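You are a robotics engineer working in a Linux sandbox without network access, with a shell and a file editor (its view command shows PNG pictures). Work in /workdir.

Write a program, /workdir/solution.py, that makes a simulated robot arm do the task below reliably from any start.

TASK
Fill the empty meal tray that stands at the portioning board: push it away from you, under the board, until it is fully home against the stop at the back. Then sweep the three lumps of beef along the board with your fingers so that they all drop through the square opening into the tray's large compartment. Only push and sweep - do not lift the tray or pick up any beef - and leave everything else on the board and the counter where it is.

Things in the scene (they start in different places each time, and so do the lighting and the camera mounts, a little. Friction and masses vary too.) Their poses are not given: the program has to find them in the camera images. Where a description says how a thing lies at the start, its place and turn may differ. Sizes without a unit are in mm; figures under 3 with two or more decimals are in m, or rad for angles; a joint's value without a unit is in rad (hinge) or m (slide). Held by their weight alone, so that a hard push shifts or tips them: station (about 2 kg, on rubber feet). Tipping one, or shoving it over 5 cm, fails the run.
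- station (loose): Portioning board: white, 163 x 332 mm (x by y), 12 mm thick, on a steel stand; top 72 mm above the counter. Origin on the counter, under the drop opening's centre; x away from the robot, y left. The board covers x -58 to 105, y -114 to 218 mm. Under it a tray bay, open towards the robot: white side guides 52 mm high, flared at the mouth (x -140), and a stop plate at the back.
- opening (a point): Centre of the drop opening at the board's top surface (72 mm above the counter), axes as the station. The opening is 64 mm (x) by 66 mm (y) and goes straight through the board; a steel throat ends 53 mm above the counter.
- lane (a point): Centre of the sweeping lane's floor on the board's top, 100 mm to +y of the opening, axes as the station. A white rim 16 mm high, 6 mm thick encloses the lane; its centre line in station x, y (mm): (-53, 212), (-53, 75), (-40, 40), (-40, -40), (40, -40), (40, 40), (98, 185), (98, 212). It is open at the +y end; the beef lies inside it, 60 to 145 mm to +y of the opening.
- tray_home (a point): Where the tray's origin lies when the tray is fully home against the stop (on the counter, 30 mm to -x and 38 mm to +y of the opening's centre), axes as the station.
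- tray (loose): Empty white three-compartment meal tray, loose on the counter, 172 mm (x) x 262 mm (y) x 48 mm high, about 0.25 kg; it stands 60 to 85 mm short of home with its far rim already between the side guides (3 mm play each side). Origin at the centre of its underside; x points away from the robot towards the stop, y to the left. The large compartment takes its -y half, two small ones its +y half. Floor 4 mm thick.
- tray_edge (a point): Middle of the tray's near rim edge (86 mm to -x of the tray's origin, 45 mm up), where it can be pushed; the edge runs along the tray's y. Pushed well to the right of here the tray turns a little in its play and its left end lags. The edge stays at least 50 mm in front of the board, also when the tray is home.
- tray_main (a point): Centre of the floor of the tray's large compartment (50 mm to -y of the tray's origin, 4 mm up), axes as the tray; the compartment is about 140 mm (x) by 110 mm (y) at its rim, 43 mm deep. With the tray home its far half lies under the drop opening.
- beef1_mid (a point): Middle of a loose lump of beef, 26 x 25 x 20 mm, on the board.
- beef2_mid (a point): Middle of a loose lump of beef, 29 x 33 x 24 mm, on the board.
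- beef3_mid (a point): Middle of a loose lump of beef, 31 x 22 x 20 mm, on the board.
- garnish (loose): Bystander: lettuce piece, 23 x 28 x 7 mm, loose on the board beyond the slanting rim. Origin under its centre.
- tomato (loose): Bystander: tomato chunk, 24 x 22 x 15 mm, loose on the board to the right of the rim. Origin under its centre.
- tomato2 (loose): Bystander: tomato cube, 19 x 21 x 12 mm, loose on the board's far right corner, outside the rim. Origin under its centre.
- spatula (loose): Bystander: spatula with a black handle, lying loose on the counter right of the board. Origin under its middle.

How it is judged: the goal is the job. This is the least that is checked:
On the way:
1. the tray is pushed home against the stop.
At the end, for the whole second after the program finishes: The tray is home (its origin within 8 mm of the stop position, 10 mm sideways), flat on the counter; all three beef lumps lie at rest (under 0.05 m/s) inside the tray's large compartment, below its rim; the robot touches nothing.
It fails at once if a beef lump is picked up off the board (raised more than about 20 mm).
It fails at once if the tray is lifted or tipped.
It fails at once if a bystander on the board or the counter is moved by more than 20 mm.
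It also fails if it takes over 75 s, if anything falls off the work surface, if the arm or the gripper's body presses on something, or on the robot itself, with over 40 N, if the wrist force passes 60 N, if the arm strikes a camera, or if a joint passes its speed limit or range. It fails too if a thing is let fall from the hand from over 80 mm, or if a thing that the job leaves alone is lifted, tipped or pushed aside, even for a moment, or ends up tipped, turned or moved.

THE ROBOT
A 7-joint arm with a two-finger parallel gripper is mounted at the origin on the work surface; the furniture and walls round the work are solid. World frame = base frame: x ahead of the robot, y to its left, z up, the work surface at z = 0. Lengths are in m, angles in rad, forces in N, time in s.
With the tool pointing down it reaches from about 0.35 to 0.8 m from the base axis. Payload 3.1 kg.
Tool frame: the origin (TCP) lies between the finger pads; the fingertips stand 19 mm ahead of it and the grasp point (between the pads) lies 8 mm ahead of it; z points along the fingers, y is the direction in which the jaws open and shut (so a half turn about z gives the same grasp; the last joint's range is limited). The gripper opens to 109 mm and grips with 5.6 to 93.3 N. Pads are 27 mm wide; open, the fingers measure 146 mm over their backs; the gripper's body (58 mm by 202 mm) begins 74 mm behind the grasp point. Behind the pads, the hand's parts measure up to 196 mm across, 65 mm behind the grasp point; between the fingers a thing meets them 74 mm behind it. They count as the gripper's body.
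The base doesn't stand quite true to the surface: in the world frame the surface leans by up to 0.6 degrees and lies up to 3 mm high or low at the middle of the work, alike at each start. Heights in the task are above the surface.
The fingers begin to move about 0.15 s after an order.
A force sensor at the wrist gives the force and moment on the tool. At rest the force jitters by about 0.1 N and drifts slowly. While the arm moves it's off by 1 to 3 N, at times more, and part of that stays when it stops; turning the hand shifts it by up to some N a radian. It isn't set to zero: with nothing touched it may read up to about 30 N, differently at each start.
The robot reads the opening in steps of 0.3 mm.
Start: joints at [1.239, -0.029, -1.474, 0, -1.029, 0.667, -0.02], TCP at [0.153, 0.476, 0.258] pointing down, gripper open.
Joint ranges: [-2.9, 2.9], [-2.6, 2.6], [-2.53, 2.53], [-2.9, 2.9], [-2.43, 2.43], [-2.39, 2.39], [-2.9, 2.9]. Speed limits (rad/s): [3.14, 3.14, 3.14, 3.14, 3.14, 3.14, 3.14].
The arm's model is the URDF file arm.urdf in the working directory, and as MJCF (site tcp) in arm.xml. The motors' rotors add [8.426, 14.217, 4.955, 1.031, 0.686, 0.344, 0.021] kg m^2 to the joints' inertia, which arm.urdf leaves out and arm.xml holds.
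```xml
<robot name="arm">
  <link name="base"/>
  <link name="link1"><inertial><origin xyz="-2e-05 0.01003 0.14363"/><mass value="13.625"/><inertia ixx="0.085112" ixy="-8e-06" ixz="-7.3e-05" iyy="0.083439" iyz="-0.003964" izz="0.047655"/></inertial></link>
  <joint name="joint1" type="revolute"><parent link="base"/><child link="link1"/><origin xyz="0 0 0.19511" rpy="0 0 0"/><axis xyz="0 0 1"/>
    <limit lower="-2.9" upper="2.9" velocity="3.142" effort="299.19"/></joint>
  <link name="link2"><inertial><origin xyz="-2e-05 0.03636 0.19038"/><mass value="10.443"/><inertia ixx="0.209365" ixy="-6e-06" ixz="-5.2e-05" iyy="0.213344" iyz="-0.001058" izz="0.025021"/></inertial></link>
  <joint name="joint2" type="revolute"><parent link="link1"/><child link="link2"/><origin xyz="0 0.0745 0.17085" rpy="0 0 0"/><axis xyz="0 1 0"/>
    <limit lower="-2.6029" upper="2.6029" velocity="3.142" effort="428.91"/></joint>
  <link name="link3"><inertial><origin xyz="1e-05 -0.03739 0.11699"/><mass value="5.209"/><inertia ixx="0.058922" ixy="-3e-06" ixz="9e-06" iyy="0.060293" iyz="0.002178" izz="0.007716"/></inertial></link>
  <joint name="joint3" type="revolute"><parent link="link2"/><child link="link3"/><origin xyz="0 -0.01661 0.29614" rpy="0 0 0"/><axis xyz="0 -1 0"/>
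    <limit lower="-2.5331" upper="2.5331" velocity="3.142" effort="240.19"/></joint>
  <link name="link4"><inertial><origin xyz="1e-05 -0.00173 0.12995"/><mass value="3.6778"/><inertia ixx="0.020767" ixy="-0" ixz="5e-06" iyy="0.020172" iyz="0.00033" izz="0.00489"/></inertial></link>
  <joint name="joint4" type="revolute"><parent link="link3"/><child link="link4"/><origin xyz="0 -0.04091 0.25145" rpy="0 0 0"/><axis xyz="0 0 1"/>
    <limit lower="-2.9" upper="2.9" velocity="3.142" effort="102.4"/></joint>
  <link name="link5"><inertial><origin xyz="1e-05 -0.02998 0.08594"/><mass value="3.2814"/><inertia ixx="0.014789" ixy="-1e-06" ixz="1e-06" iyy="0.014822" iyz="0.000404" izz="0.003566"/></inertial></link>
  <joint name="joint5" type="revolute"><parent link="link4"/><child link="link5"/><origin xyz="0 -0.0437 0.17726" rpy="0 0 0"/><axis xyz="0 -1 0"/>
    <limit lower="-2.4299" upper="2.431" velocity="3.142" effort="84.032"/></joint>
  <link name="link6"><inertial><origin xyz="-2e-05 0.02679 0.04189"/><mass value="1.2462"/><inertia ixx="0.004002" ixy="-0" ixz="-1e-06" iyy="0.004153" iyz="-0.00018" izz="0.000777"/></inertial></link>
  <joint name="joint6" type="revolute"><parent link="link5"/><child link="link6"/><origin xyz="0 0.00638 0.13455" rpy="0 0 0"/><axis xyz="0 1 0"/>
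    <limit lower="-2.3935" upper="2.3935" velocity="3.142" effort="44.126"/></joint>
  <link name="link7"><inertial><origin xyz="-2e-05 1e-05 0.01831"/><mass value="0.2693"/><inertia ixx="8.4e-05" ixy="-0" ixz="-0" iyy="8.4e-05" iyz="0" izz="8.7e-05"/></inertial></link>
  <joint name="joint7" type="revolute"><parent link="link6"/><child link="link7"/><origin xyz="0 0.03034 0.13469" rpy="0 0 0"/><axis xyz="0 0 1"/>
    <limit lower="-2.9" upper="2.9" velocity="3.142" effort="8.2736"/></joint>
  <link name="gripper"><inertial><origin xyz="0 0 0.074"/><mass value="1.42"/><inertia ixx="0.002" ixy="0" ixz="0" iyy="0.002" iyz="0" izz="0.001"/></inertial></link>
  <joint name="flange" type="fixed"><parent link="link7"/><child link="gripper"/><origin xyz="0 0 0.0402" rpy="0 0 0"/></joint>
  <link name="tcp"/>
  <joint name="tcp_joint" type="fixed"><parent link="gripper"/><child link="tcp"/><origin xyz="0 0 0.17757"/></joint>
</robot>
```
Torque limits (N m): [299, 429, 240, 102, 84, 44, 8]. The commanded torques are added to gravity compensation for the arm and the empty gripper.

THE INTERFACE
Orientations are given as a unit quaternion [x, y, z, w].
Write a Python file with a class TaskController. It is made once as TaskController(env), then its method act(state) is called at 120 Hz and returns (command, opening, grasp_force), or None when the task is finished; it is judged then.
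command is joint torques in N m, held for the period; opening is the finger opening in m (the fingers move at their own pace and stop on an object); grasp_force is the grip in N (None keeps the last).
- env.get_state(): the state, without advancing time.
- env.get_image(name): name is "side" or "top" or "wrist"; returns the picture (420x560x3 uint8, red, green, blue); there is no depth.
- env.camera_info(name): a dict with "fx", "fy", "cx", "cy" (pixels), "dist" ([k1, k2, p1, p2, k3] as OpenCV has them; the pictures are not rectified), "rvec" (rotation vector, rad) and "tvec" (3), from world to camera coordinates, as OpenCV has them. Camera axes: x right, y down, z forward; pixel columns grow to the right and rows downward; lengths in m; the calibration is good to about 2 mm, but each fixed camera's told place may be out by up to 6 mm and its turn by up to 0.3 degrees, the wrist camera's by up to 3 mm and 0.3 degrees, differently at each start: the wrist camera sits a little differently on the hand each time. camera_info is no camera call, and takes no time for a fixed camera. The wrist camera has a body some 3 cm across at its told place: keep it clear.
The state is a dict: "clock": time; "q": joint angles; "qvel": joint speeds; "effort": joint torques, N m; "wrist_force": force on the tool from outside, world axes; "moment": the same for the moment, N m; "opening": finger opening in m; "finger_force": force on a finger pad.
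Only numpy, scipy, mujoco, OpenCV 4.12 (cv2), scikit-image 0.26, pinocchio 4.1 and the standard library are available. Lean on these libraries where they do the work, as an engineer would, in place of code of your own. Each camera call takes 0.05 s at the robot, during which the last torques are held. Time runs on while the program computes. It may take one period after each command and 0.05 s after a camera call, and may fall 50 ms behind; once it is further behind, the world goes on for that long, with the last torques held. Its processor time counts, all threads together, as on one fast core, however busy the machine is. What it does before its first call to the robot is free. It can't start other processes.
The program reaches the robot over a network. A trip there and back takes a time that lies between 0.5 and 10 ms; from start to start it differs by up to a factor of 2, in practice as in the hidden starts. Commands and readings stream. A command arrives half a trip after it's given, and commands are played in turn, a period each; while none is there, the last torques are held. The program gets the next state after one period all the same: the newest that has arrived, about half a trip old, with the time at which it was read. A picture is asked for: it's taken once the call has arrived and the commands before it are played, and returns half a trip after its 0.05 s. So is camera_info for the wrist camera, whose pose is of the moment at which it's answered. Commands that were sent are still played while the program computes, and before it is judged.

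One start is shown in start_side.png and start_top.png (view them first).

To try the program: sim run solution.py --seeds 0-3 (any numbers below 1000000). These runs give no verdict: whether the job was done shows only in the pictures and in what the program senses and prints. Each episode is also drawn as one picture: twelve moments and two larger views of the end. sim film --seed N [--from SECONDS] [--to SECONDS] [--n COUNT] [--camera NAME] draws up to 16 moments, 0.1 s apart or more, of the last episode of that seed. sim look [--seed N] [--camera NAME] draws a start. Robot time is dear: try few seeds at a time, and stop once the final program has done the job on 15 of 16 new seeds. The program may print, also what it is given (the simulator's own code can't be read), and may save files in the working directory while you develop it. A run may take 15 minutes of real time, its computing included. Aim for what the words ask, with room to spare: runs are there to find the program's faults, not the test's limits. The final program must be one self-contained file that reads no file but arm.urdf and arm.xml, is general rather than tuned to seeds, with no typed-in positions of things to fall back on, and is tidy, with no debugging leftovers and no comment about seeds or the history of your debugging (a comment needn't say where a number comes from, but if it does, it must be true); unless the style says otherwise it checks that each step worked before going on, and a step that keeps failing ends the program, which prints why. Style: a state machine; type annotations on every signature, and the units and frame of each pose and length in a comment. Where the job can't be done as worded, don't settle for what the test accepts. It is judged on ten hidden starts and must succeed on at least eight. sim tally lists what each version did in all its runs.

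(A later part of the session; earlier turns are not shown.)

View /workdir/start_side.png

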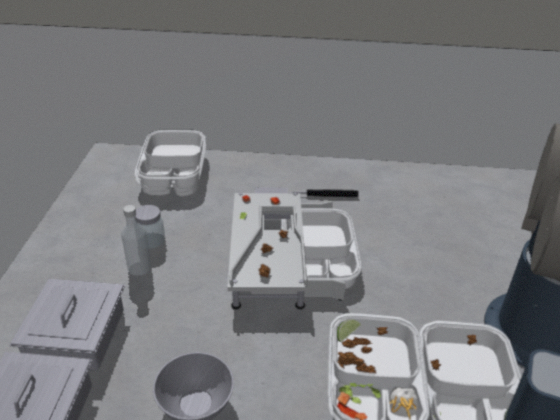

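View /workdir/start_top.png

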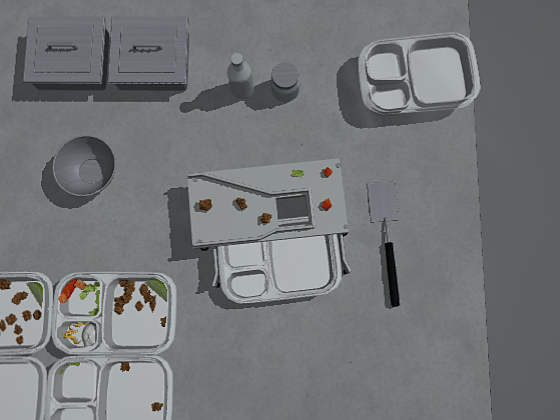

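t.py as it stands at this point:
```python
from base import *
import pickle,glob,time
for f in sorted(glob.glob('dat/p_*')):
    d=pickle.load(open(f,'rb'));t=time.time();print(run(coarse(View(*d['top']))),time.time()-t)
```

```bash
cd /workdir; cat > solution.py <<'E'
"""Push the meal tray home under the portioning board, then sweep the beef into it.

Units are m, rad, s and N throughout. Frames:
  world    the robot's base: x ahead, y left, z up.
  station  origin on the counter under the opening's centre; x towards the stop, y left, z up.
  camera   as OpenCV has it.
The hand always points down. A "hand pose" is (x, y, z, yaw) of the point between the fingertips;
at yaw 0 the jaws open along y and the wrist camera is on the +x side.

Whatever takes time is a generator that yields once per control period, so that the arm stays
under control while pictures are worked on.
"""
from __future__ import annotations

import itertools
from collections import deque
from collections.abc import Callable, Generator, Sequence
from dataclasses import dataclass, replace
from enum import Enum, auto
from typing import Any, TypeVar

import cv2
import mujoco
import numpy as np
from scipy.cluster.vq import kmeans2
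from scipy.ndimage import convolve1d, gaussian_filter1d
from scipy.optimize import least_squares
from scipy.spatial.transform import Rotation

cv2.setNumThreads(1)

T = TypeVar("T")
Array = np.ndarray
Steps = Generator[None, None, T]

# Robot.
PERIOD = 1 / 120         # s
TIP_AHEAD = 0.019        # m, fingertips ahead of the TCP along tool z
PAD_WIDTH = 0.027        # m, along tool x
FINGER_THICKNESS = 0.0175  # m, along tool y, near the tip
FULLY_OPEN = 0.109       # m
GRIP_FORCE = 20.0        # N

# Shape of the station and the tray: m, station frame.
BOARD_X = (-0.058, 0.105)
BOARD_Y = (-0.114, 0.218)
BOARD_Z = 0.072
OPENING_HALF = (0.032, 0.033)
RIM_LINE = np.array([(-53, 212), (-53, 75), (-40, 40), (-40, -40),
                     (40, -40), (40, 40), (98, 185), (98, 212)]) / 1000
RIM_THICKNESS = 0.006
TRAY_EDGE_HOME = (-0.116, 0.038, 0.045)  # middle of the near rim edge when the tray is home
TRAY_MAX_SHORT = 0.085   # the furthest from home that the tray starts
TRAY_RIM_Z = 0.048
LUMP_MID_Z = BOARD_Z + 0.011
LUMP_COUNT = 3
LUMP_AREA = 620e-6       # m^2, a typical lump seen from above

# Hand poses and fingertip heights: m and rad, station frame.
SWEEP_YAW = -np.pi / 2   # jaws across the lane, camera towards the opening
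BOARD_VIEW = (-0.075, 0.035, 0.240, 0.0)
LANE_VIEW = (-0.010, 0.160, 0.260, SWEEP_YAW)
OPENING_VIEWS = ((-0.020, 0.105, 0.125, SWEEP_YAW), (-0.020, 0.045, 0.125, SWEEP_YAW))
HOVER_Z = BOARD_Z + 0.040
TRAY_PUSH_Z = 0.028
SWEEP_GAP = 0.004        # m, between the fingertips and the board

TRAY_PUSH_OPENING = 0.050  # m, two points of contact keep the tray square
HOME_TOLERANCE = 0.005   # m
MAX_TRIES = 3
LAST_STROKE_TIME = 62.0  # s, no stroke is begun later than this


class StepFailed(Exception):
    """A step can't be made to work; the message says why."""


def turn_z(angle: float) -> Array:
    """Rotation matrix for a turn about z (rad)."""
    return Rotation.from_euler("z", angle).as_matrix()


# ---------------------------------------------------------------------------------- perception

@dataclass(frozen=True)
class Station:
    """The station frame: origin (m) and axes (as columns) in the world frame."""
    origin: Array
    axes: Array

    @property
    def yaw(self) -> float:
        """Turn about world z (rad)."""
        return float(np.arctan2(self.axes[1, 0], self.axes[0, 0]))

    def to_world(self, points: Array) -> Array:
        """Points (..., 3) in m, from the station frame to the world frame."""
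        return points @ self.axes.T + self.origin

    def from_world(self, points: Array) -> Array:
        """Points (..., 3) in m, from the world frame to the station frame."""
        return (points - self.origin) @ self.axes

    def moved(self, change: Array) -> Station:
        """This frame after a shift (m) and a turn (rotation vector, rad) in its own axes."""
        return Station(self.to_world(change[:3]), self.axes @ cv2.Rodrigues(change[3:])[0])


@dataclass(frozen=True)
class View:
    """A picture, with its camera's centre (m) and axes (as columns) in the world frame."""
    image: Array
    info: dict[str, Any]
    centre: Array
    axes: Array

    @staticmethod
    def of(image: Array, info: dict[str, Any]) -> View:
        """The view as the robot's calibration has it."""
        axes = cv2.Rodrigues(np.asarray(info["rvec"], float))[0].T
        return View(image, info, -axes @ np.asarray(info["tvec"], float), axes)

    def moved(self, change: Array) -> View:
        """The view with its camera shifted (m) and turned (rotation vector, rad) in camera axes."""
        return replace(self, centre=self.centre + self.axes @ change[:3],
                       axes=self.axes @ cv2.Rodrigues(change[3:])[0])

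    def project(self, points: Array) -> Array:
        """Pixels of world points (..., 3) in m. Leaves out cv2.projectPoints' costly Jacobian."""
        local = (points - self.centre) @ self.axes
        u, v = local[..., 0] / local[..., 2], local[..., 1] / local[..., 2]
        k1, k2, p1, p2, k3 = self.info["dist"]
        r2 = u * u + v * v
        gain = 1 + r2 * (k1 + r2 * (k2 + r2 * k3)) + 2 * (p1 * v + p2 * u)
        return np.stack([(u * gain + p2 * r2) * self.info["fx"] + self.info["cx"],
                         (v * gain + p1 * r2) * self.info["fy"] + self.info["cy"]], axis=-1)

    def sample(self, points: Array) -> Array:
        """The colours seen at world points (rows, columns, 3) in m."""
        return cv2.remap(self.image, self.project(points).astype(np.float32), None,
                         cv2.INTER_LINEAR, borderMode=cv2.BORDER_REPLICATE)


@dataclass(frozen=True)
class Lump:
    """The circle round a lump of beef: centre (x, y) and radius in m, station frame."""
    centre: Array
    radius: float


def level_grid(x_range: Sequence[float], y_range: Sequence[float], z: float, cell: float) -> Array:
    """Points (y, x, 3) that cover a level rectangle; m, in the frame of the arguments."""
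    x, y = np.meshgrid(np.arange(*x_range, cell), np.arange(*y_range, cell))
    return np.dstack([x, y, np.full_like(x, z)])


def log_colour(image: Array) -> Array:
    """Colours on a scale on which an edge is about as strong in shadow as in light."""
    return np.log(image.astype(np.float32) + 20)


def search_station(view: View) -> Steps[Station | None]:
    """Search the counter within the arm's reach for the outlines of the board and its opening."""
    cell = 0.002  # m
    grid = level_grid((0.25, 0.95), (-0.60, 0.50), BOARD_Z, cell)  # world frame
    flat = log_colour(view.sample(grid))
    size = flat.shape[1::-1]
    half_x, half_y = OPENING_HALF
    best_score, best = 0.55, None
    for degrees in range(-30, 31):
        yield
        warp = cv2.getRotationMatrix2D((size[0] / 2, size[1] / 2), degrees, 1)
        turned = cv2.warpAffine(flat, warp, size, borderMode=cv2.BORDER_REPLICATE)
        score = np.zeros(flat.shape[:2], np.float32)
        for across in (0, 1):
            slope = cv2.Sobel(turned, cv2.CV_32F, 1 - across, across, scale=1 / 8)
            edge = np.sqrt(cv2.transform(slope * slope, np.full((1, 3), 1 / 3)))
            edge /= edge + 0.03
            for outline in ((BOARD_X, BOARD_Y), ((-half_x, half_x), (-half_y, half_y))):
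                low, high = outline[1 - across]
                length = int((high - low) / cell) | 1
                side = cv2.blur(edge, (length, 1) if across else (1, length))
                for place in outline[across]:
                    shift = (-round(place / cell), -round((low + high) / 2 / cell))
                    score += np.roll(side, shift, (1 - across, across)) / 8
        _, peak, _, pixel = cv2.minMaxLoc(score)
        if peak > best_score:
            xy = grid[0, 0, :2] + cell * cv2.invertAffineTransform(warp) @ (*pixel, 1)
            best_score, best = peak, Station(np.append(xy, 0.0), turn_z(np.radians(degrees)))
    return best


def board_edges() -> tuple[Array, Array]:
    """Points (n, 3; m) and directions (n, 3), station frame, of the edges clear of the rim."""
    (near, far), (right, left), (half_x, half_y) = BOARD_X, BOARD_Y, OPENING_HALF
    lines = np.array([[(far, right), (far, 0.160)], [(near, right), (near, 0.045)],
                      [(near, right), (far, right)], [(-0.040, left), (0.085, left)],
                      [(-half_x, half_y), (half_x, half_y)]])
    points, directions = [], []
    for start, end in lines:
        length = np.linalg.norm(end - start)
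        for along in np.arange(0.008, length - 0.007, 0.008):
            points.append([*(start + (end - start) * along / length), BOARD_Z])
            directions.append([*((end - start) / length), 0.0])
    return np.array(points), np.array(directions)


def match_edges(view: View, station: Station, reach: float) -> tuple[Array, Array, Array]:
    """Find the board's edges in a wrist picture, within reach (m) of where they are expected.

    Returns the edge points (m, station frame), their pixels, and their normals in the picture.
    """
    hand_row = 224  # from this row down the hand may hide the scene
    step = 0.00025  # m
    points, along = board_edges()
    normal = np.cross(along, (0, 0, 1))
    offsets = np.arange(-reach - 0.002, reach + 0.002, step)
    across = points[:, None] + offsets[:, None] * normal[:, None]
    profile = np.mean([log_colour(view.sample(station.to_world(across + shift * along[:, None])))
                       for shift in np.linspace(-0.003, 0.003, 4)], axis=0)
    slope = np.linalg.norm(gaussian_filter1d(profile, 2.5, axis=1, order=1), axis=2) / step
    peak = np.argmax(slope * np.exp(-0.5 * (offsets / reach) ** 2), axis=1)
    index = np.arange(len(points))
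    pixels = view.project(station.to_world(across[index, peak]))
    tangent = view.project(station.to_world(across[index, peak] + step * along)) - pixels
    normals = tangent[:, ::-1] * (1, -1) / np.linalg.norm(tangent, axis=1, keepdims=True)
    seen = np.all((pixels > 3) & (pixels < (view.image.shape[1] - 4, hand_row)), axis=1)
    keep = seen & (slope[index, peak] > 15) & (np.abs(offsets[peak]) < reach)
    return points[keep], pixels[keep], normals[keep]


def fit_station(views: Sequence[View], guess: Station, station_sigma: Array,
                mount_sigma: Array) -> Steps[tuple[Station, Array] | None]:
    """Fit the station's pose and the wrist camera's mounting error to the board's edges.

    The sigmas (3 x m, 3 x rad; station axes and camera axes) say how far each may be out.
    Returns the station and the correction for View.moved, or None if the edges don't agree.
    """
    scaled = np.zeros(12)
    matches: list[tuple[Array, Array, Array]] = []

    def unpack(x: Array) -> tuple[Station, Array]:
        return guess.moved(x[:6] * station_sigma), x[6:] * mount_sigma

    def residuals(x: Array) -> Array:
        station, mount = unpack(x)
        misses = [np.sum((view.moved(mount).project(station.to_world(points)) - pixels) * normals, 1)
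                  for view, (points, pixels, normals) in zip(views, matches)]
        softened = np.arcsinh(2 * np.concatenate(misses)) / 2  # pixels; stray edges count less
        return np.concatenate([x, softened])

    for reach in (0.018, 0.008, 0.004, 0.002):  # m
        station, mount = unpack(scaled)
        matches.clear()
        for view in views:
            matches.append(match_edges(view.moved(mount), station, reach))
            yield from itertools.repeat(None, 2)
        scaled = least_squares(residuals, scaled, max_nfev=10, ftol=1e-3).x
        yield from itertools.repeat(None, 4)
    agreeing = np.sum(np.abs(residuals(scaled)[12:]) < 0.6)
    return unpack(scaled) if agreeing >= 25 * len(views) else None


def beef_mask(image: Array) -> Array:
    """1 where the colour is the beef's saturated brown, else 0."""
    hue, saturation, value = cv2.split(cv2.cvtColor(image, cv2.COLOR_RGB2HSV))
    mask = (((hue < 24) | (hue > 174)) & (saturation > 85) & (value > 14)).astype(np.uint8)
    kernel = np.ones((3, 3), np.uint8)
    return cv2.morphologyEx(cv2.morphologyEx(mask, cv2.MORPH_CLOSE, kernel), cv2.MORPH_OPEN, kernel)


class Lane:
    """A map of the room inside the rim."""
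    CELL = 0.0005  # m
    CORNER = np.array([-0.120, -0.080])  # m, station frame

    def __init__(self) -> None:
        beyond = (0.0, 0.2)  # m, the lane is open at its +y end
        outline = np.vstack([RIM_LINE[0] + beyond, RIM_LINE, RIM_LINE[-1] + beyond])
        inside = np.zeros((800, 560), np.uint8)
        cv2.fillPoly(inside, [np.rint((outline - self.CORNER) / self.CELL).astype(np.int32)], 1)
        cells = cv2.distanceTransform(inside, cv2.DIST_L2, cv2.DIST_MASK_PRECISE)
        self.distance = (cells - 1) * self.CELL - RIM_THICKNESS / 2

    def room(self, points: Array) -> Array:
        """Distance (m) to the rim of points (..., 2) in m, station frame; negative outside."""
        cells = np.rint((points - self.CORNER) / self.CELL).astype(int)
        rows, columns = self.distance.shape
        return self.distance[cells[..., 1].clip(0, rows - 1), cells[..., 0].clip(0, columns - 1)]


def find_lumps(view: View, station: Station, lane: Lane) -> list[Lump]:
    """The lumps that lie in the lane. A patch too large for one lump is split."""
    cell = 0.001  # m
    grid = level_grid(BOARD_X, (OPENING_HALF[1] + 0.002, BOARD_Y[1]), LUMP_MID_Z, cell)
    mask = beef_mask(view.sample(station.to_world(grid)))
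    mask[lane.room(grid[..., :2]) < -0.002] = 0
    count, labels = cv2.connectedComponents(mask)
    lumps = []
    for label in range(1, count):
        points = grid[labels == label][:, :2]
        share = len(points) * cell ** 2 / LUMP_AREA
        if share < 0.15:
            continue
        parts = int(np.clip(round(share), 1, LUMP_COUNT))
        first = points[np.linspace(0, len(points) - 1, parts).astype(int)]
        _, member = kmeans2(points, first, minit="matrix")
        for part in np.unique(member):
            own = points[member == part]
            centre = own.mean(axis=0)
            lumps.append(Lump(centre, float(np.quantile(np.linalg.norm(own - centre, axis=1), 0.99))))
    return lumps


def beef_in_opening(views: Sequence[View], station: Station) -> Steps[Array]:
    """Points (n, 3; m, station frame), one per mm^2, on the beef seen through the opening.

    Each point lies at the height at which the two pictures agree best.
    """
    first, second = views
    eye = station.from_world(first.centre)
    half_x, half_y = OPENING_HALF
    window = level_grid((-half_x, half_x), (-half_y, half_y), BOARD_Z, 0.0008)
    colours = first.sample(station.to_world(window))

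    def texture(image: Array) -> Array:
        logs = log_colour(image)
        fine = logs[..., 0] - cv2.GaussianBlur(logs[..., 0], (0, 0), 2)
        return np.dstack([fine * beef_mask(image), logs[..., 0] - logs[..., 2]])

    reference = texture(colours)
    layers, costs = [], []
    for z in np.arange(0.004, BOARD_Z + 0.030, 0.002):
        layer = eye + (window - eye) * (eye[2] - z) / (eye[2] - BOARD_Z)
        difference = np.abs(texture(second.sample(station.to_world(layer))) - reference)
        layers.append(layer)
        costs.append(cv2.blur(np.minimum(difference, 0.3).sum(axis=2), (17, 17)))
        if len(layers) % 3 == 0:
            yield
    rows, columns = np.nonzero(beef_mask(colours))
    points = np.array(layers)[np.argmin(costs, axis=0)[rows, columns], rows, columns]
    return points


# ------------------------------------------------------------------------------------ planning

@dataclass(frozen=True)
class Stroke:
    """One sweep of the fingers."""
    cost: float
    path: Array  # (n, 3): x, y (m, station frame) of the fingertips, heading (rad, from -y to +x)
    opening: float  # m, between the fingers
    clear: bool  # it is expected to touch only one lump


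def forward(heading: Array | float) -> Array:
    """Unit vectors (..., 2), station frame, along headings (rad, from -y towards +x)."""
    return np.stack([np.sin(heading), -np.cos(heading)], axis=-1)


def sideways(heading: Array | float) -> Array:
    """Unit vectors (..., 2), station frame, across headings (rad, from -y towards +x)."""
    return np.stack([np.cos(heading), np.sin(heading)], axis=-1)


def combinations(*choices: Sequence[float] | Array) -> list[Array]:
    """Every combination of the choices, as one column (n, 1) for each."""
    return [values.reshape(-1, 1) for values in np.meshgrid(*choices)]


class Planner:
    """Chooses strokes that take one lump at a time, clear of the rim and of the other lumps."""
    OPENINGS = (0.0, 0.010)  # m; a gap much narrower than a lump keeps it centred
    RUN_UP = 0.006           # m, from the fingers to the lump as they come down
    DROP_Y = 0.006           # m, station frame: how far a lump's centre is pushed
    CLASH_COST = 30.0

    def __init__(self, lane: Lane) -> None:
        self.lane = lane

    def plan(self, lumps: Sequence[Lump], dropped: Array) -> Steps[Stroke | None]:
        """The best next stroke; dropped (n, 2; m, station frame) covers the beef in the tray."""
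        best = yield from self._best_delivery(lumps, dropped)
        if len(lumps) == 1 or (best is not None and best.cost < 12):
            return best
        # The lumps are in each other's way: see whether it pays to move one aside first.
        for index, lump in enumerate(lumps):
            others = [*lumps[:index], *lumps[index + 1:]]
            for heading, length in itertools.product(np.radians(range(-90, 91, 15)), (0.02, 0.04)):
                target = lump.centre + length * forward(heading)
                if self.lane.room(target) < lump.radius + 0.002 or target[1] < 0.060:
                    continue
                aside = self._push_aside(lump, others, heading, target)
                yield
                if aside is None or not aside.clear or (best and aside.cost + 8 > best.cost):
                    continue
                then = yield from self._best_delivery([*others, Lump(target, lump.radius)], dropped)
                if then is not None and (best is None or aside.cost + then.cost + 8 < best.cost):
                    best = replace(aside, cost=aside.cost + then.cost + 8)
        return best

    def _best_delivery(self, lumps: Sequence[Lump], dropped: Array) -> Steps[Stroke | None]:
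        """The best stroke that takes one of the lumps into the opening."""
        strokes = []
        for index, lump in enumerate(lumps):
            strokes.append(self._deliver(lump, [*lumps[:index], *lumps[index + 1:]], dropped))
            yield
        return min(filter(None, strokes), key=attrgetter("cost"), default=None)

    def _deliver(self, lump: Lump, others: Sequence[Lump], dropped: Array) -> Stroke | None:
        """Push a lump straight to the opening's edge and over it, beside the beef already there."""
        gates = np.linspace(-0.014, 0.014, 5)  # m, station x at which the lump goes over the edge
        gate_index, slant, offset, opening = combinations(
            range(len(gates)), np.radians([-30, -15, 0, 15, 30]), np.linspace(-0.012, 0.012, 7),
            self.OPENINGS)
        gate = gates[gate_index]
        x, y = lump.centre
        gate_y = min(OPENING_HALF[1], y - 0.020)
        course = np.arctan2(gate - x, y - gate_y)
        share = np.append(np.linspace(0, 1, 9), [1, 1])
        track_y = np.append(np.linspace(y, gate_y, 9), [(gate_y + self.DROP_Y) / 2, self.DROP_Y])
        track = np.stack(np.broadcast_arrays(x + (gate - x) * share, track_y), axis=-1)
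        straighten = np.append(np.ones(8), [0.7, 0.4, 0.2])
        heading = (course + slant * (1 - share)) * straighten
        landing = np.column_stack([gates, np.full(len(gates), 0.012)])
        apart = np.linalg.norm(landing[:, None] - dropped, axis=2).min(axis=1, initial=0.015)
        heaping = 3 * (1 - apart / 0.015) + 1.5 * (1 - np.abs(gates) / gates[-1])
        cost = (slant / np.radians(13)) ** 2 + (course / np.radians(30)) ** 2 + heaping[gate_index]
        return self._cheapest(lump, others, track, heading, offset, opening, cost)

    def _push_aside(self, lump: Lump, others: Sequence[Lump], course: float,
                    target: Array) -> Stroke | None:
        """Push a lump along a course (rad) to a target (x, y in m, station frame) in the lane."""
        slant, offset, opening = combinations(np.radians([-15, 0, 15]), (-0.005, 0, 0.005), self.OPENINGS)
        track = np.broadcast_to(np.linspace(lump.centre, target, 5), (len(slant), 5, 2))
        heading = course + slant * np.ones(5)
        return self._cheapest(lump, others, track, heading, offset, opening, (slant / np.radians(13)) ** 2)

    def _cheapest(self, lump: Lump, others: Sequence[Lump], track: Array, heading: Array,
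                  offset: Array, opening: Array, cost: Array) -> Stroke | None:
        """Choose among n ways of pushing a lump, each given at k moments.

        track (n, k, 2) is the lump's centre (m, station frame) and heading (n, k) the fingers'
        (rad); offset (n, 1) is how far they are to its side and opening (n, 1) their gap (m).
        """
        half_depth, half_width = PAD_WIDTH / 2, FINGER_THICKNESS + opening / 2
        heading = np.hstack([heading[:, :1], heading])
        track = np.hstack([track[:, :1], track])
        ahead, side = forward(heading), sideways(heading)
        fingers = track - (0.85 * lump.radius + half_depth) * ahead + offset[..., None] * side
        fingers[:, 0] -= (0.15 * lump.radius + self.RUN_UP) * ahead[:, 0]

        rim_room = np.min([self.lane.room(fingers + a * half_depth * ahead + b * half_width[..., None] * side)
                           for a in (-1, 0, 1) for b in (-1, 1)], axis=(0, 2))
        lump_room = np.full(heading.shape, np.inf)
        passing_room = np.full(len(track), np.inf)
        for other in others:
            to_other = other.centre - fingers
            to_fingers = np.hypot((np.abs(np.sum(to_other * ahead, 2)) - half_depth).clip(0),
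                                  (np.abs(np.sum(to_other * side, 2)) - half_width).clip(0))
            lump_room = np.minimum(lump_room, to_fingers - other.radius)
            to_track = np.linalg.norm(other.centre - track[:, 2:], axis=2).min(axis=1)
            passing_room = np.minimum(passing_room, to_track - 0.9 * (other.radius + lump.radius))
        passing_room = np.minimum(passing_room, lump_room.min(axis=1))

        def shortfall(room: Array, wanted: float) -> Array:
            return (1 - room / wanted).clip(0, 1) ** 2

        total = ((cost + (offset / 0.005) ** 2 + 2.0 * (opening == 0))[:, 0]
                 + 12 * shortfall(rim_room, 0.006) + 8 * shortfall(lump_room[:, 0], 0.007)
                 + 4 * shortfall(passing_room, 0.005) + self.CLASH_COST * (passing_room < 0))
        total[(rim_room < 0.002) | (lump_room[:, 0] < 0.002)] = np.inf
        best = int(np.argmin(total))
        if np.isinf(total[best]):
            return None
        return Stroke(float(total[best]), np.column_stack([fingers[best], heading[best]]),
                      float(opening[best, 0]), bool(passing_room[best] >= 0))

    def free_spot(self, lumps: Sequence[Lump]) -> Array:
        """A place (x, y in m, station frame) near mid-lane where shut fingers can touch the board."""
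        spots = level_grid(BOARD_X, (0.045, BOARD_Y[1] - 0.020), 0.0, 0.002)[..., :2].reshape(-1, 2)
        room = self.lane.room(spots)
        for lump in lumps:
            room = np.minimum(room, np.linalg.norm(spots - lump.centre, axis=1) - lump.radius)
        return spots[np.argmax(np.minimum(room, 0.032) - 0.02 * np.abs(spots[:, 1] - 0.100))]


# -------------------------------------------------------------------------------------- motion

class Arm:
    """Computed-torque control that makes the hand follow a target pose."""
    STIFFNESS, DAMPING, INTEGRAL = 400.0, 32.0, 1800.0  # 1/s^2, 1/s, 1/s^3
    POINTING_DOWN = np.diag([-1.0, 1.0, -1.0])  # tool axes in the world frame at yaw 0

    def __init__(self, model: mujoco.MjModel, q: Array) -> None:
        self.model, self.data = model, mujoco.MjData(model)
        self.q_ref, self.qvel_ref, self.error_sum = np.array(q), np.zeros(7), np.zeros(7)
        self.tips, axes = self._kinematics(q)  # measured: m, world frame
        yaw = np.arctan2(-axes[1, 0], -axes[0, 0])
        self.target = np.append(self.tips, yaw)  # hand pose: m and rad, world frame
        # The hand's lean at the start (rotation vector, rad, world frame) is faded out.
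        self.lean = Rotation.from_matrix(axes @ (turn_z(yaw) @ self.POINTING_DOWN).T).as_rotvec()

    def _kinematics(self, q: Array) -> tuple[Array, Array]:
        """The fingertips' place (m) and the tool's axes in the world frame at joint angles q."""
        self.data.qpos[:] = q
        mujoco.mj_fwdPosition(self.model, self.data)
        site = self.data.site("tcp")
        axes = site.xmat.reshape(3, 3).copy()
        return site.xpos + TIP_AHEAD * axes[:, 2], axes

    def _reference_step(self) -> Array:
        """The change of joint angles (rad) that reaches the target with the forearm unrolled."""
        tips, axes = self._kinematics(self.q_ref)
        jacobian = np.zeros((6, 7))
        mujoco.mj_jac(self.model, self.data, jacobian[:3], jacobian[3:], tips,
                      self.model.body("gripper").id)
        self.lean *= 0.98
        wanted = cv2.Rodrigues(self.lean)[0] @ turn_z(self.target[3]) @ self.POINTING_DOWN
        miss = np.append(self.target[:3] - tips, Rotation.from_matrix(wanted @ axes.T).as_rotvec())
        posture = np.zeros(7)
        posture[3] = -4 * PERIOD * self.q_ref[3]
        return posture + jacobian.T @ np.linalg.solve(jacobian @ jacobian.T + 1e-5 * np.eye(6),
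                                                      miss - jacobian @ posture)

    def torques(self, q: Array, qvel: Array) -> Array:
        """Joint torques (N m) for this period, on top of gravity compensation."""
        qvel_ref = self._reference_step() / PERIOD
        acceleration = np.clip((qvel_ref - self.qvel_ref) / PERIOD, -12, 12)
        self.q_ref, self.qvel_ref = self.q_ref + qvel_ref * PERIOD, qvel_ref
        error = self.q_ref - 2 * PERIOD * qvel_ref - q  # the readings trail the commands
        self.error_sum += error * PERIOD
        acceleration += (self.STIFFNESS * error + self.DAMPING * (qvel_ref - qvel)
                         + self.INTEGRAL * self.error_sum)
        self.tips, _ = self._kinematics(q)
        torques = np.zeros(7)
        mujoco.mj_mulM(self.model, self.data, torques, acceleration)
        return torques


def trajectory(poses: Array, speed: float, ramp: float) -> Array:
    """Hand poses, one per period, through poses (n, 4) at a speed (m/s), eased over ramp (s)."""
    turn_rate = 1.5  # rad/s
    legs = np.diff(poses, axis=0)
    durations = np.maximum(np.linalg.norm(legs[:, :3], axis=1) / speed, np.abs(legs[:, 3]) / turn_rate)
    times = np.append(0, np.cumsum(durations + 1e-6))
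    clock = np.arange(-ramp / 2, times[-1] + ramp / 2 + PERIOD, PERIOD)
    straight = np.column_stack([np.interp(clock, times, column) for column in poses.T])
    window = np.hanning(int(ramp / PERIOD) | 1)
    return convolve1d(straight, window / window.sum(), axis=0, mode="nearest")


# ------------------------------------------------------------------------------- state machine

class State(Enum):
    FIND_STATION = auto()
    MEASURE_STATION = auto()
    PUSH_TRAY = auto()
    CALIBRATE = auto()
    TOUCH_BOARD = auto()
    INSPECT_LANE = auto()
    SWEEP = auto()
    INSPECT_TRAY = auto()
    DONE = auto()


class TaskController:
    """Each state's handler does its step, checks it, and returns the next state."""

    def __init__(self, env: Any) -> None:
        self.env = env
        self.lane = Lane()
        self.planner = Planner(self.lane)
        model = mujoco.MjModel.from_xml_path("arm.xml")
        self.reading: dict[str, Any] = env.get_state()
        self.arm = Arm(model, self.reading["q"])
        self.opening = FULLY_OPEN  # m
        self.forces: deque[Array] = deque(maxlen=3)  # N, world frame
        self.mount = np.zeros(6)  # correction of the wrist camera's pose, as View.moved takes it
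        self.setbacks: dict[str, int] = {}
        self.station: Station
        self.lumps: list[Lump] = []
        self.dropped = np.empty((0, 2))  # points on the beef in the tray: m, station frame
        self.board_z: float  # m, station frame: fingertip height at which the board is felt
        self.steps = self._run()

    def act(self, state: dict[str, Any]) -> tuple[Array, float, float] | None:
        """Advance the state machine by one period."""
        self.reading = state
        self.forces.append(np.asarray(state["wrist_force"]))
        try:
            next(self.steps)
        except StopIteration:
            return None
        return self.arm.torques(state["q"], state["qvel"]), self.opening, GRIP_FORCE

    def _run(self) -> Steps[None]:
        handlers: dict[State, Callable[[], Steps[State]]] = {
            State.FIND_STATION: self._find_station,
            State.MEASURE_STATION: self._measure_station,
            State.PUSH_TRAY: self._push_tray,
            State.CALIBRATE: self._calibrate,
            State.TOUCH_BOARD: self._touch_board,
            State.INSPECT_LANE: self._inspect_lane,
            State.SWEEP: self._sweep,
            State.INSPECT_TRAY: self._inspect_tray,
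        }
        state = State.FIND_STATION
        try:
            while state is not State.DONE:
                state = yield from handlers[state]()
        except StepFailed as failure:
            self._say(f"giving up in {state.name}: {failure}")
        yield from self._wait(0.3)

    # States.

    def _find_station(self) -> Steps[State]:
        """Find the station roughly in the top camera's picture."""
        station = yield from search_station(View.of(self.env.get_image("top"), self.env.camera_info("top")))
        if station is None:
            self._setback("the board is not to be seen from the top camera")
            return State.FIND_STATION
        self.station = station
        return State.MEASURE_STATION

    def _measure_station(self) -> Steps[State]:
        """Measure the station from close by."""
        self.opening = FULLY_OPEN
        view = yield from self._look_from(BOARD_VIEW)
        fit = yield from fit_station([view], self.station, ROUGH_POSE, FIXED)
        if fit is None:
            self._setback("the board's edges are not where the top camera saw them")
            return State.MEASURE_STATION
        self.station = fit[0]
        return State.PUSH_TRAY

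    def _push_tray(self) -> Steps[State]:
        """Push the tray's near edge until the stop is felt, and check where that was."""
        y = TRAY_EDGE_HOME[1]
        home_x = TRAY_EDGE_HOME[0] - PAD_WIDTH / 2  # fingertips: m, station frame
        start_x = home_x - TRAY_MAX_SHORT - 0.015
        self.opening = TRAY_PUSH_OPENING
        yield from self._travel((start_x, y, BOARD_Z, 0))
        blocked = yield from self._feel([(start_x, y, TRAY_PUSH_Z, 0)], 0.07, 6.0)
        if not blocked:
            blocked = yield from self._feel([(home_x - 0.008, y, TRAY_PUSH_Z, 0)], 0.06, 8.0)
        if not blocked:
            blocked = yield from self._feel([(home_x + 0.008, y, TRAY_PUSH_Z, 0)], 0.008, 4.5)
        x, _, z = self.station.from_world(self.arm.tips)
        yield from self._travel((x - 0.012, y, z, 0))
        yield from self._travel((x - 0.012, y, HOVER_Z, 0))
        if not blocked or abs(home_x - x) > HOME_TOLERANCE:
            self._setback("the tray did not come to rest against the stop")
            return State.MEASURE_STATION
        self._say(f"tray home: stop felt {1000 * (x - home_x):+.1f} mm from where it was expected")
        return State.CALIBRATE

    def _calibrate(self) -> Steps[State]:
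        """Tell the camera's mounting error from the station's pose, by views a quarter turn apart."""
        self.opening = FULLY_OPEN
        board_view = yield from self._look_from(BOARD_VIEW)
        lane_view = yield from self._look_from(LANE_VIEW)
        fit = yield from fit_station([board_view, lane_view], self.station, ROUGH_POSE, MOUNT_ERROR)
        if fit is None:
            self._setback("the two views of the board don't agree")
            return State.CALIBRATE
        station, mount = fit
        self.lumps = find_lumps(lane_view.moved(mount), station, self.lane)
        if len(self.lumps) < LUMP_COUNT:
            self._setback("not all the lumps are to be seen in the lane")
            return State.CALIBRATE
        self.station, self.mount = station, mount
        return State.TOUCH_BOARD

    def _touch_board(self) -> Steps[State]:
        """Feel the board's height, so as to sweep just above it."""
        x, y = self.planner.free_spot(self.lumps)
        self.opening = 0.0
        yield from self._travel((x, y, HOVER_Z, SWEEP_YAW))
        yield from self._await_fingers()
        touched = yield from self._feel([(x, y, BOARD_Z + 0.007, SWEEP_YAW)], 0.07, 6.0)
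        if not touched:
            yield from self._wait(0.1)
            touched = yield from self._feel([(x, y, BOARD_Z - 0.007, SWEEP_YAW)], 0.008, 2.5)
        self.board_z = float(self.station.from_world(self.arm.tips)[2])
        yield from self._travel((x, y, HOVER_Z, SWEEP_YAW))
        if not touched or abs(self.board_z - BOARD_Z) > 0.0055:
            self._setback("the board was not felt at the height at which it was seen")
            return State.TOUCH_BOARD
        return State.SWEEP

    def _sweep(self) -> Steps[State]:
        """Plan and make one stroke, stopping if anything resists."""
        stroke = yield from self.planner.plan(self.lumps, self.dropped)
        if self.reading["clock"] > LAST_STROKE_TIME:
            raise StepFailed(f"out of time with {len(self.lumps)} lump(s) on the board")
        if stroke is None:
            self._setback("there is no room for the fingers behind any lump")
            return State.INSPECT_LANE
        z = self.board_z + SWEEP_GAP
        poses = [(x, y, z, SWEEP_YAW + heading) for x, y, heading in stroke.path]
        x, y, _, yaw = poses[0]
        self.opening = stroke.opening
        yield from self._travel((x, y, HOVER_Z, yaw))
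        yield from self._await_fingers()
        blocked = yield from self._feel(poses[:1], 0.06, 5.0)
        if not blocked:
            blocked = yield from self._feel(poses[1:], 0.09 if stroke.clear else 0.04, 5.0)
            # Back off before rising, so that no lump is dragged up.
            x, y, z, yaw = self._hand_pose()
            x, y = (x, y) - 0.004 * forward(yaw - SWEEP_YAW)
            yield from self._travel((x, y, z, yaw))
        yield from self._travel((x, y, HOVER_Z, yaw))
        if blocked:
            self._setback("a stroke was blocked")
        return State.INSPECT_LANE

    def _inspect_lane(self) -> Steps[State]:
        """See what is left on the board, and where the rest has fallen."""
        view = yield from self._look_from(LANE_VIEW)
        fit = yield from fit_station([view], self.station, SLID_POSE, FIXED)
        if fit is not None:
            self.station = fit[0]
        self.lumps = find_lumps(view, self.station, self.lane)
        self.dropped = find_dropped(view, self.station)
        self._say(f"{len(self.lumps)} lump(s) left on the board")
        return State.SWEEP if self.lumps else State.INSPECT_TRAY

    def _inspect_tray(self) -> Steps[State]:
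        """Check through the opening that the beef lies in the tray, below its rim."""
        views = []
        for pose in OPENING_VIEWS:
            views.append((yield from self._look_from(pose)))
        beef = yield from beef_in_opening(views, self.station)
        self._say(f"beef {len(beef)} {np.quantile(beef[:, 2], [.1, .5, .9, .97]) if len(beef) else 0}")
        return State.DONE

    # Building blocks of the states.

    def _say(self, message: str) -> None:
        print(f"[{self.reading['clock']:5.1f} s] {message}")

    def _setback(self, reason: str) -> None:
        """Note that a step did not work; the same setback too often ends the program."""
        self.setbacks[reason] = self.setbacks.get(reason, 0) + 1
        if self.setbacks[reason] >= MAX_TRIES:
            raise StepFailed(f"{reason} ({MAX_TRIES} times)")
        self._say(f"{reason}; trying again")

    def _wait(self, seconds: float) -> Steps[None]:
        yield from itertools.repeat(None, round(seconds / PERIOD))

    def _await_fingers(self) -> Steps[None]:
        """Wait until the fingers have the opening that was ordered."""
        deadline = self.reading["clock"] + 2.0
        while abs(self.reading["opening"] - self.opening) > 0.0015:
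            if self.reading["clock"] > deadline:
                raise StepFailed("the fingers don't reach the opening that was ordered")
            yield

    def _hand_pose(self) -> Array:
        """The hand pose now ordered: m and rad, station frame."""
        return np.append(self.station.from_world(self.arm.target[:3]), self.arm.target[3] - self.station.yaw)

    def _route(self, poses: Sequence[Sequence[float]]) -> Array:
        """The present target and then the hand poses (station frame), all in the world frame."""
        local = np.array(poses, float)
        world = np.column_stack([self.station.to_world(local[:, :3]), local[:, 3] + self.station.yaw])
        return np.vstack([self.arm.target, world])

    def _travel(self, pose: Sequence[float]) -> Steps[None]:
        """Move in a straight line through free space to a hand pose (m and rad, station frame)."""
        route = self._route([pose])
        extent = np.linalg.norm((route[1] - route[0]) * (1, 1, 1, 0.2))  # m, a turn counted in
        for self.arm.target in trajectory(route, 0.35, min(0.25 + np.sqrt(extent), 0.7)):
            yield

    def _feel(self, poses: Sequence[Sequence[float]], speed: float, limit: float) -> Steps[bool]:
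        """Move through hand poses (m and rad, station frame) at a speed (m/s).

        Stops and returns True as soon as the wrist force has changed by more than limit (N).
        """
        before = np.mean(self.forces, axis=0)
        for self.arm.target in trajectory(self._route(poses), speed, 0.25):
            yield
            if np.linalg.norm(np.mean(self.forces, axis=0) - before) > limit:
                return True
        return False

    def _look_from(self, pose: Sequence[float]) -> Steps[View]:
        """Take a wrist picture with the hand at rest at a pose (m and rad, station frame)."""
        yield from self._travel(pose)
        yield from self._wait(0.25)
        view = View.of(self.env.get_image("wrist"), self.env.camera_info("wrist"))
        yield
        return view.moved(self.mount)
E
python - <<'E'
s=open('/workdir/solution.py').read()
s=s.replace("from typing import","from operator import attrgetter\nfrom typing import")
s=s.replace("TRAY_PUSH_OPENING =",'''# How far a pose may be out before a fit: shift (3 x m) and turn (3 x rad) in its own axes.
ROUGH_POSE = np.array([0.010, 0.010, 0.004, 0.005, 0.005, 0.030])
SLID_POSE = np.array([0.003, 0.003, 0.0, 0.0, 0.0, 0.010])
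MOUNT_ERROR = np.array([0.002, 0.002, 0.002, 0.003, 0.003, 0.003])
FIXED = np.zeros(6)

TRAY_PUSH_OPENING =''',1)
s=s.replace("def beef_in_opening",'''def find_dropped(view: View, station: Station) -> Array:
    """Points (n, 2; m, station frame) that cover the beef lying in the tray under the opening."""
    half_x, half_y = OPENING_HALF
    grid = level_grid((-half_x, half_x), (-half_y, 0.024), 0.018, 0.002)
    return grid[beef_mask(view.sample(station.to_world(grid))) > 0][:, :2]


def beef_in_opening''',1)
open('/workdir/solution.py','w').write(s)
E
cat > t.py <<'E'
from solution import *
import pickle,glob,time
np.set_printoptions(precision=2,suppress=True,linewidth=200)
def run(g):
    n=0;t=time.process_time()
    try:
        while True: next(g);n+=1
    except StopIteration as e:
        run.s=(n,round((time.process_time()-t)*120,1)); return e.value
if __name__=='__main__':
  L=Lane()
  for f in sorted(glob.glob('dat/q_*')):
    d=pickle.load(open(f,'rb'));V=[View.of(*v[1:3]) for v in d['views']]
    sh=lambda s:(s.origin*1e3,Rotation.from_matrix(s.axes).as_rotvec(degrees=True),run.s)
    s=run(search_station(V[0]));print(sh(s))
    s=run(fit_station(V[1:2],s,ROUGH_POSE,FIXED))[0];print(sh(s))
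    for vs in ([V[1],V[3]],V[1:4]):
        s2,m=run(fit_station(vs,s,ROUGH_POSE,MOUNT_ERROR));print(sh(s2),m*1e3)
    print([(l.centre*1e3,round(l.radius*1e3,1)) for l in find_lumps(V[1].moved(m),s2,L)]);print()
  P=Planner(L);rng=np.random.default_rng(0);from collections import Counter;C=Counter();mx=(0,0)
  for k in range(150):
    while 1:
        c=np.c_[rng.uniform(-.04,.07,3),rng.uniform(.06,.18,3)]
        if L.room(c).min()>.022 and min(np.linalg.norm(c[i]-c[i-1]) for i in range(3))>.042:break
    ls=[Lump(x,r) for x,r in zip(c,(.015,.018,.0165))];h=''
    while ls and len(h)<8:
        st=run(P.plan(ls,np.empty((0,2))));mx=max(mx,run.s)
        if st is None: h+='N';break
        fr=lambda p,r:p[:2]+forward(p[2])*(.0135+.85*r)
        i=np.argmin([np.linalg.norm(fr(st.path[1],l.radius)-l.centre) for l in ls]);l=ls.pop(i)
        if len(st.path)==6: ls.append(Lump(l.centre+st.path[-1,:2]-st.path[1,:2],l.radius));h+='a'
        else: h+='d' if st.clear else 'X'
    C[h]+=1
  print(C,mx)
E
OMP_NUM_THREADS=1 python t.py
```

```text
(array([ 620.5 , -307.68,    0.  ]), array([0., 0., 1.]), (61, 38.5))
(array([ 619.  , -301.55,    2.72]), array([-0.03, -0.01,  1.  ]), (24, 3.6))
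(array([ 618.45, -302.22,    2.77]), array([-0.12, -0.04,  1.08]), (32, 5.1)) [ 0.53  0.31  0.1  -0.72  0.3   0.13]
(array([ 618.43, -302.23,    2.73]), array([-0.16, -0.01,  1.12]), (40, 7.5)) [ 0.46  0.32  0.09 -0.78  0.5   0.13]
[(array([16.27, 69.91]), 11.9), (array([-16.88, 163.34]), 13.5), (array([ 41.05, 182.78]), 15.1)]

(array([ 627.54, -113.23,    0.  ]), array([ 0.,  0., -6.]), (61, 37.8))
(array([ 622.21, -117.24,    0.52]), array([-0.16, -0.06, -5.67]), (24, 3.9))
(array([ 619.98, -116.06,    0.38]), array([-0.22, -0.1 , -5.71]), (32, 9.0)) [-0.61 -1.21 -0.36  0.59 -0.99 -0.39]
(array([ 619.81, -116.19,    0.38]), array([-0.25, -0.1 , -5.69]), (40, 7.5)) [-0.47 -1.24 -0.37  0.73 -0.89 -0.45]
[(array([-15.11,  77.59]), 13.6), (array([ 20.72, 115.37]), 15.0), (array([ 27.52, 179.7 ]), 12.5)]

(array([ 627.8 , -283.78,    0.  ]), array([ 0.,  0., -3.]), (61, 37.6))
(array([ 630.88, -283.82,    0.43]), array([-0.12, -0.04, -3.22]), (24, 3.3))
(array([ 628.32, -283.07,    0.39]), array([-0.21, -0.06, -3.15]), (32, 5.4)) [-0.42  1.94  0.52 -1.81 -0.61 -0.  ]
(array([ 628.38, -283.  ,    0.47]), array([-0.25, -0.09, -3.1 ]), (40, 7.2)) [-0.51  2.05  0.57 -1.62 -0.58  0.03]
[(array([-17.34,  85.87]), 11.9), (array([ 20.63, 123.61]), 14.7), (array([-15.3 , 145.89]), 13.1)]

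(array([652.98, -81.71,   0.  ]), array([ 0.,  0., -6.]), (61, 37.3))
(array([658.53, -81.21,  -1.96]), array([-0.07, -0.01, -5.68]), (24, 3.4))
(array([657.52, -81.84,  -1.91]), array([-0.14, -0.03, -5.61]), (32, 5.5)) [ 0.57  0.64  0.19 -0.75  0.38  0.17]
(array([657.63, -81.75,  -1.87]), array([-0.16, -0.04, -5.61]), (40, 7.0)) [ 0.44  0.75  0.23 -0.48  0.39  0.3 ]
[(array([-14.35,  80.57]), 14.3), (array([-23.87, 137.08]), 14.2), (array([ 35.23, 167.78]), 12.3)]

Counter({'ddd': 108, 'dadd': 20, 'adadd': 6, 'dXd': 6, 'addd': 5, 'adXd': 2, 'Xdd': 1, 'Xadd': 1, 'XXd': 1}) (145, 18.5)
```

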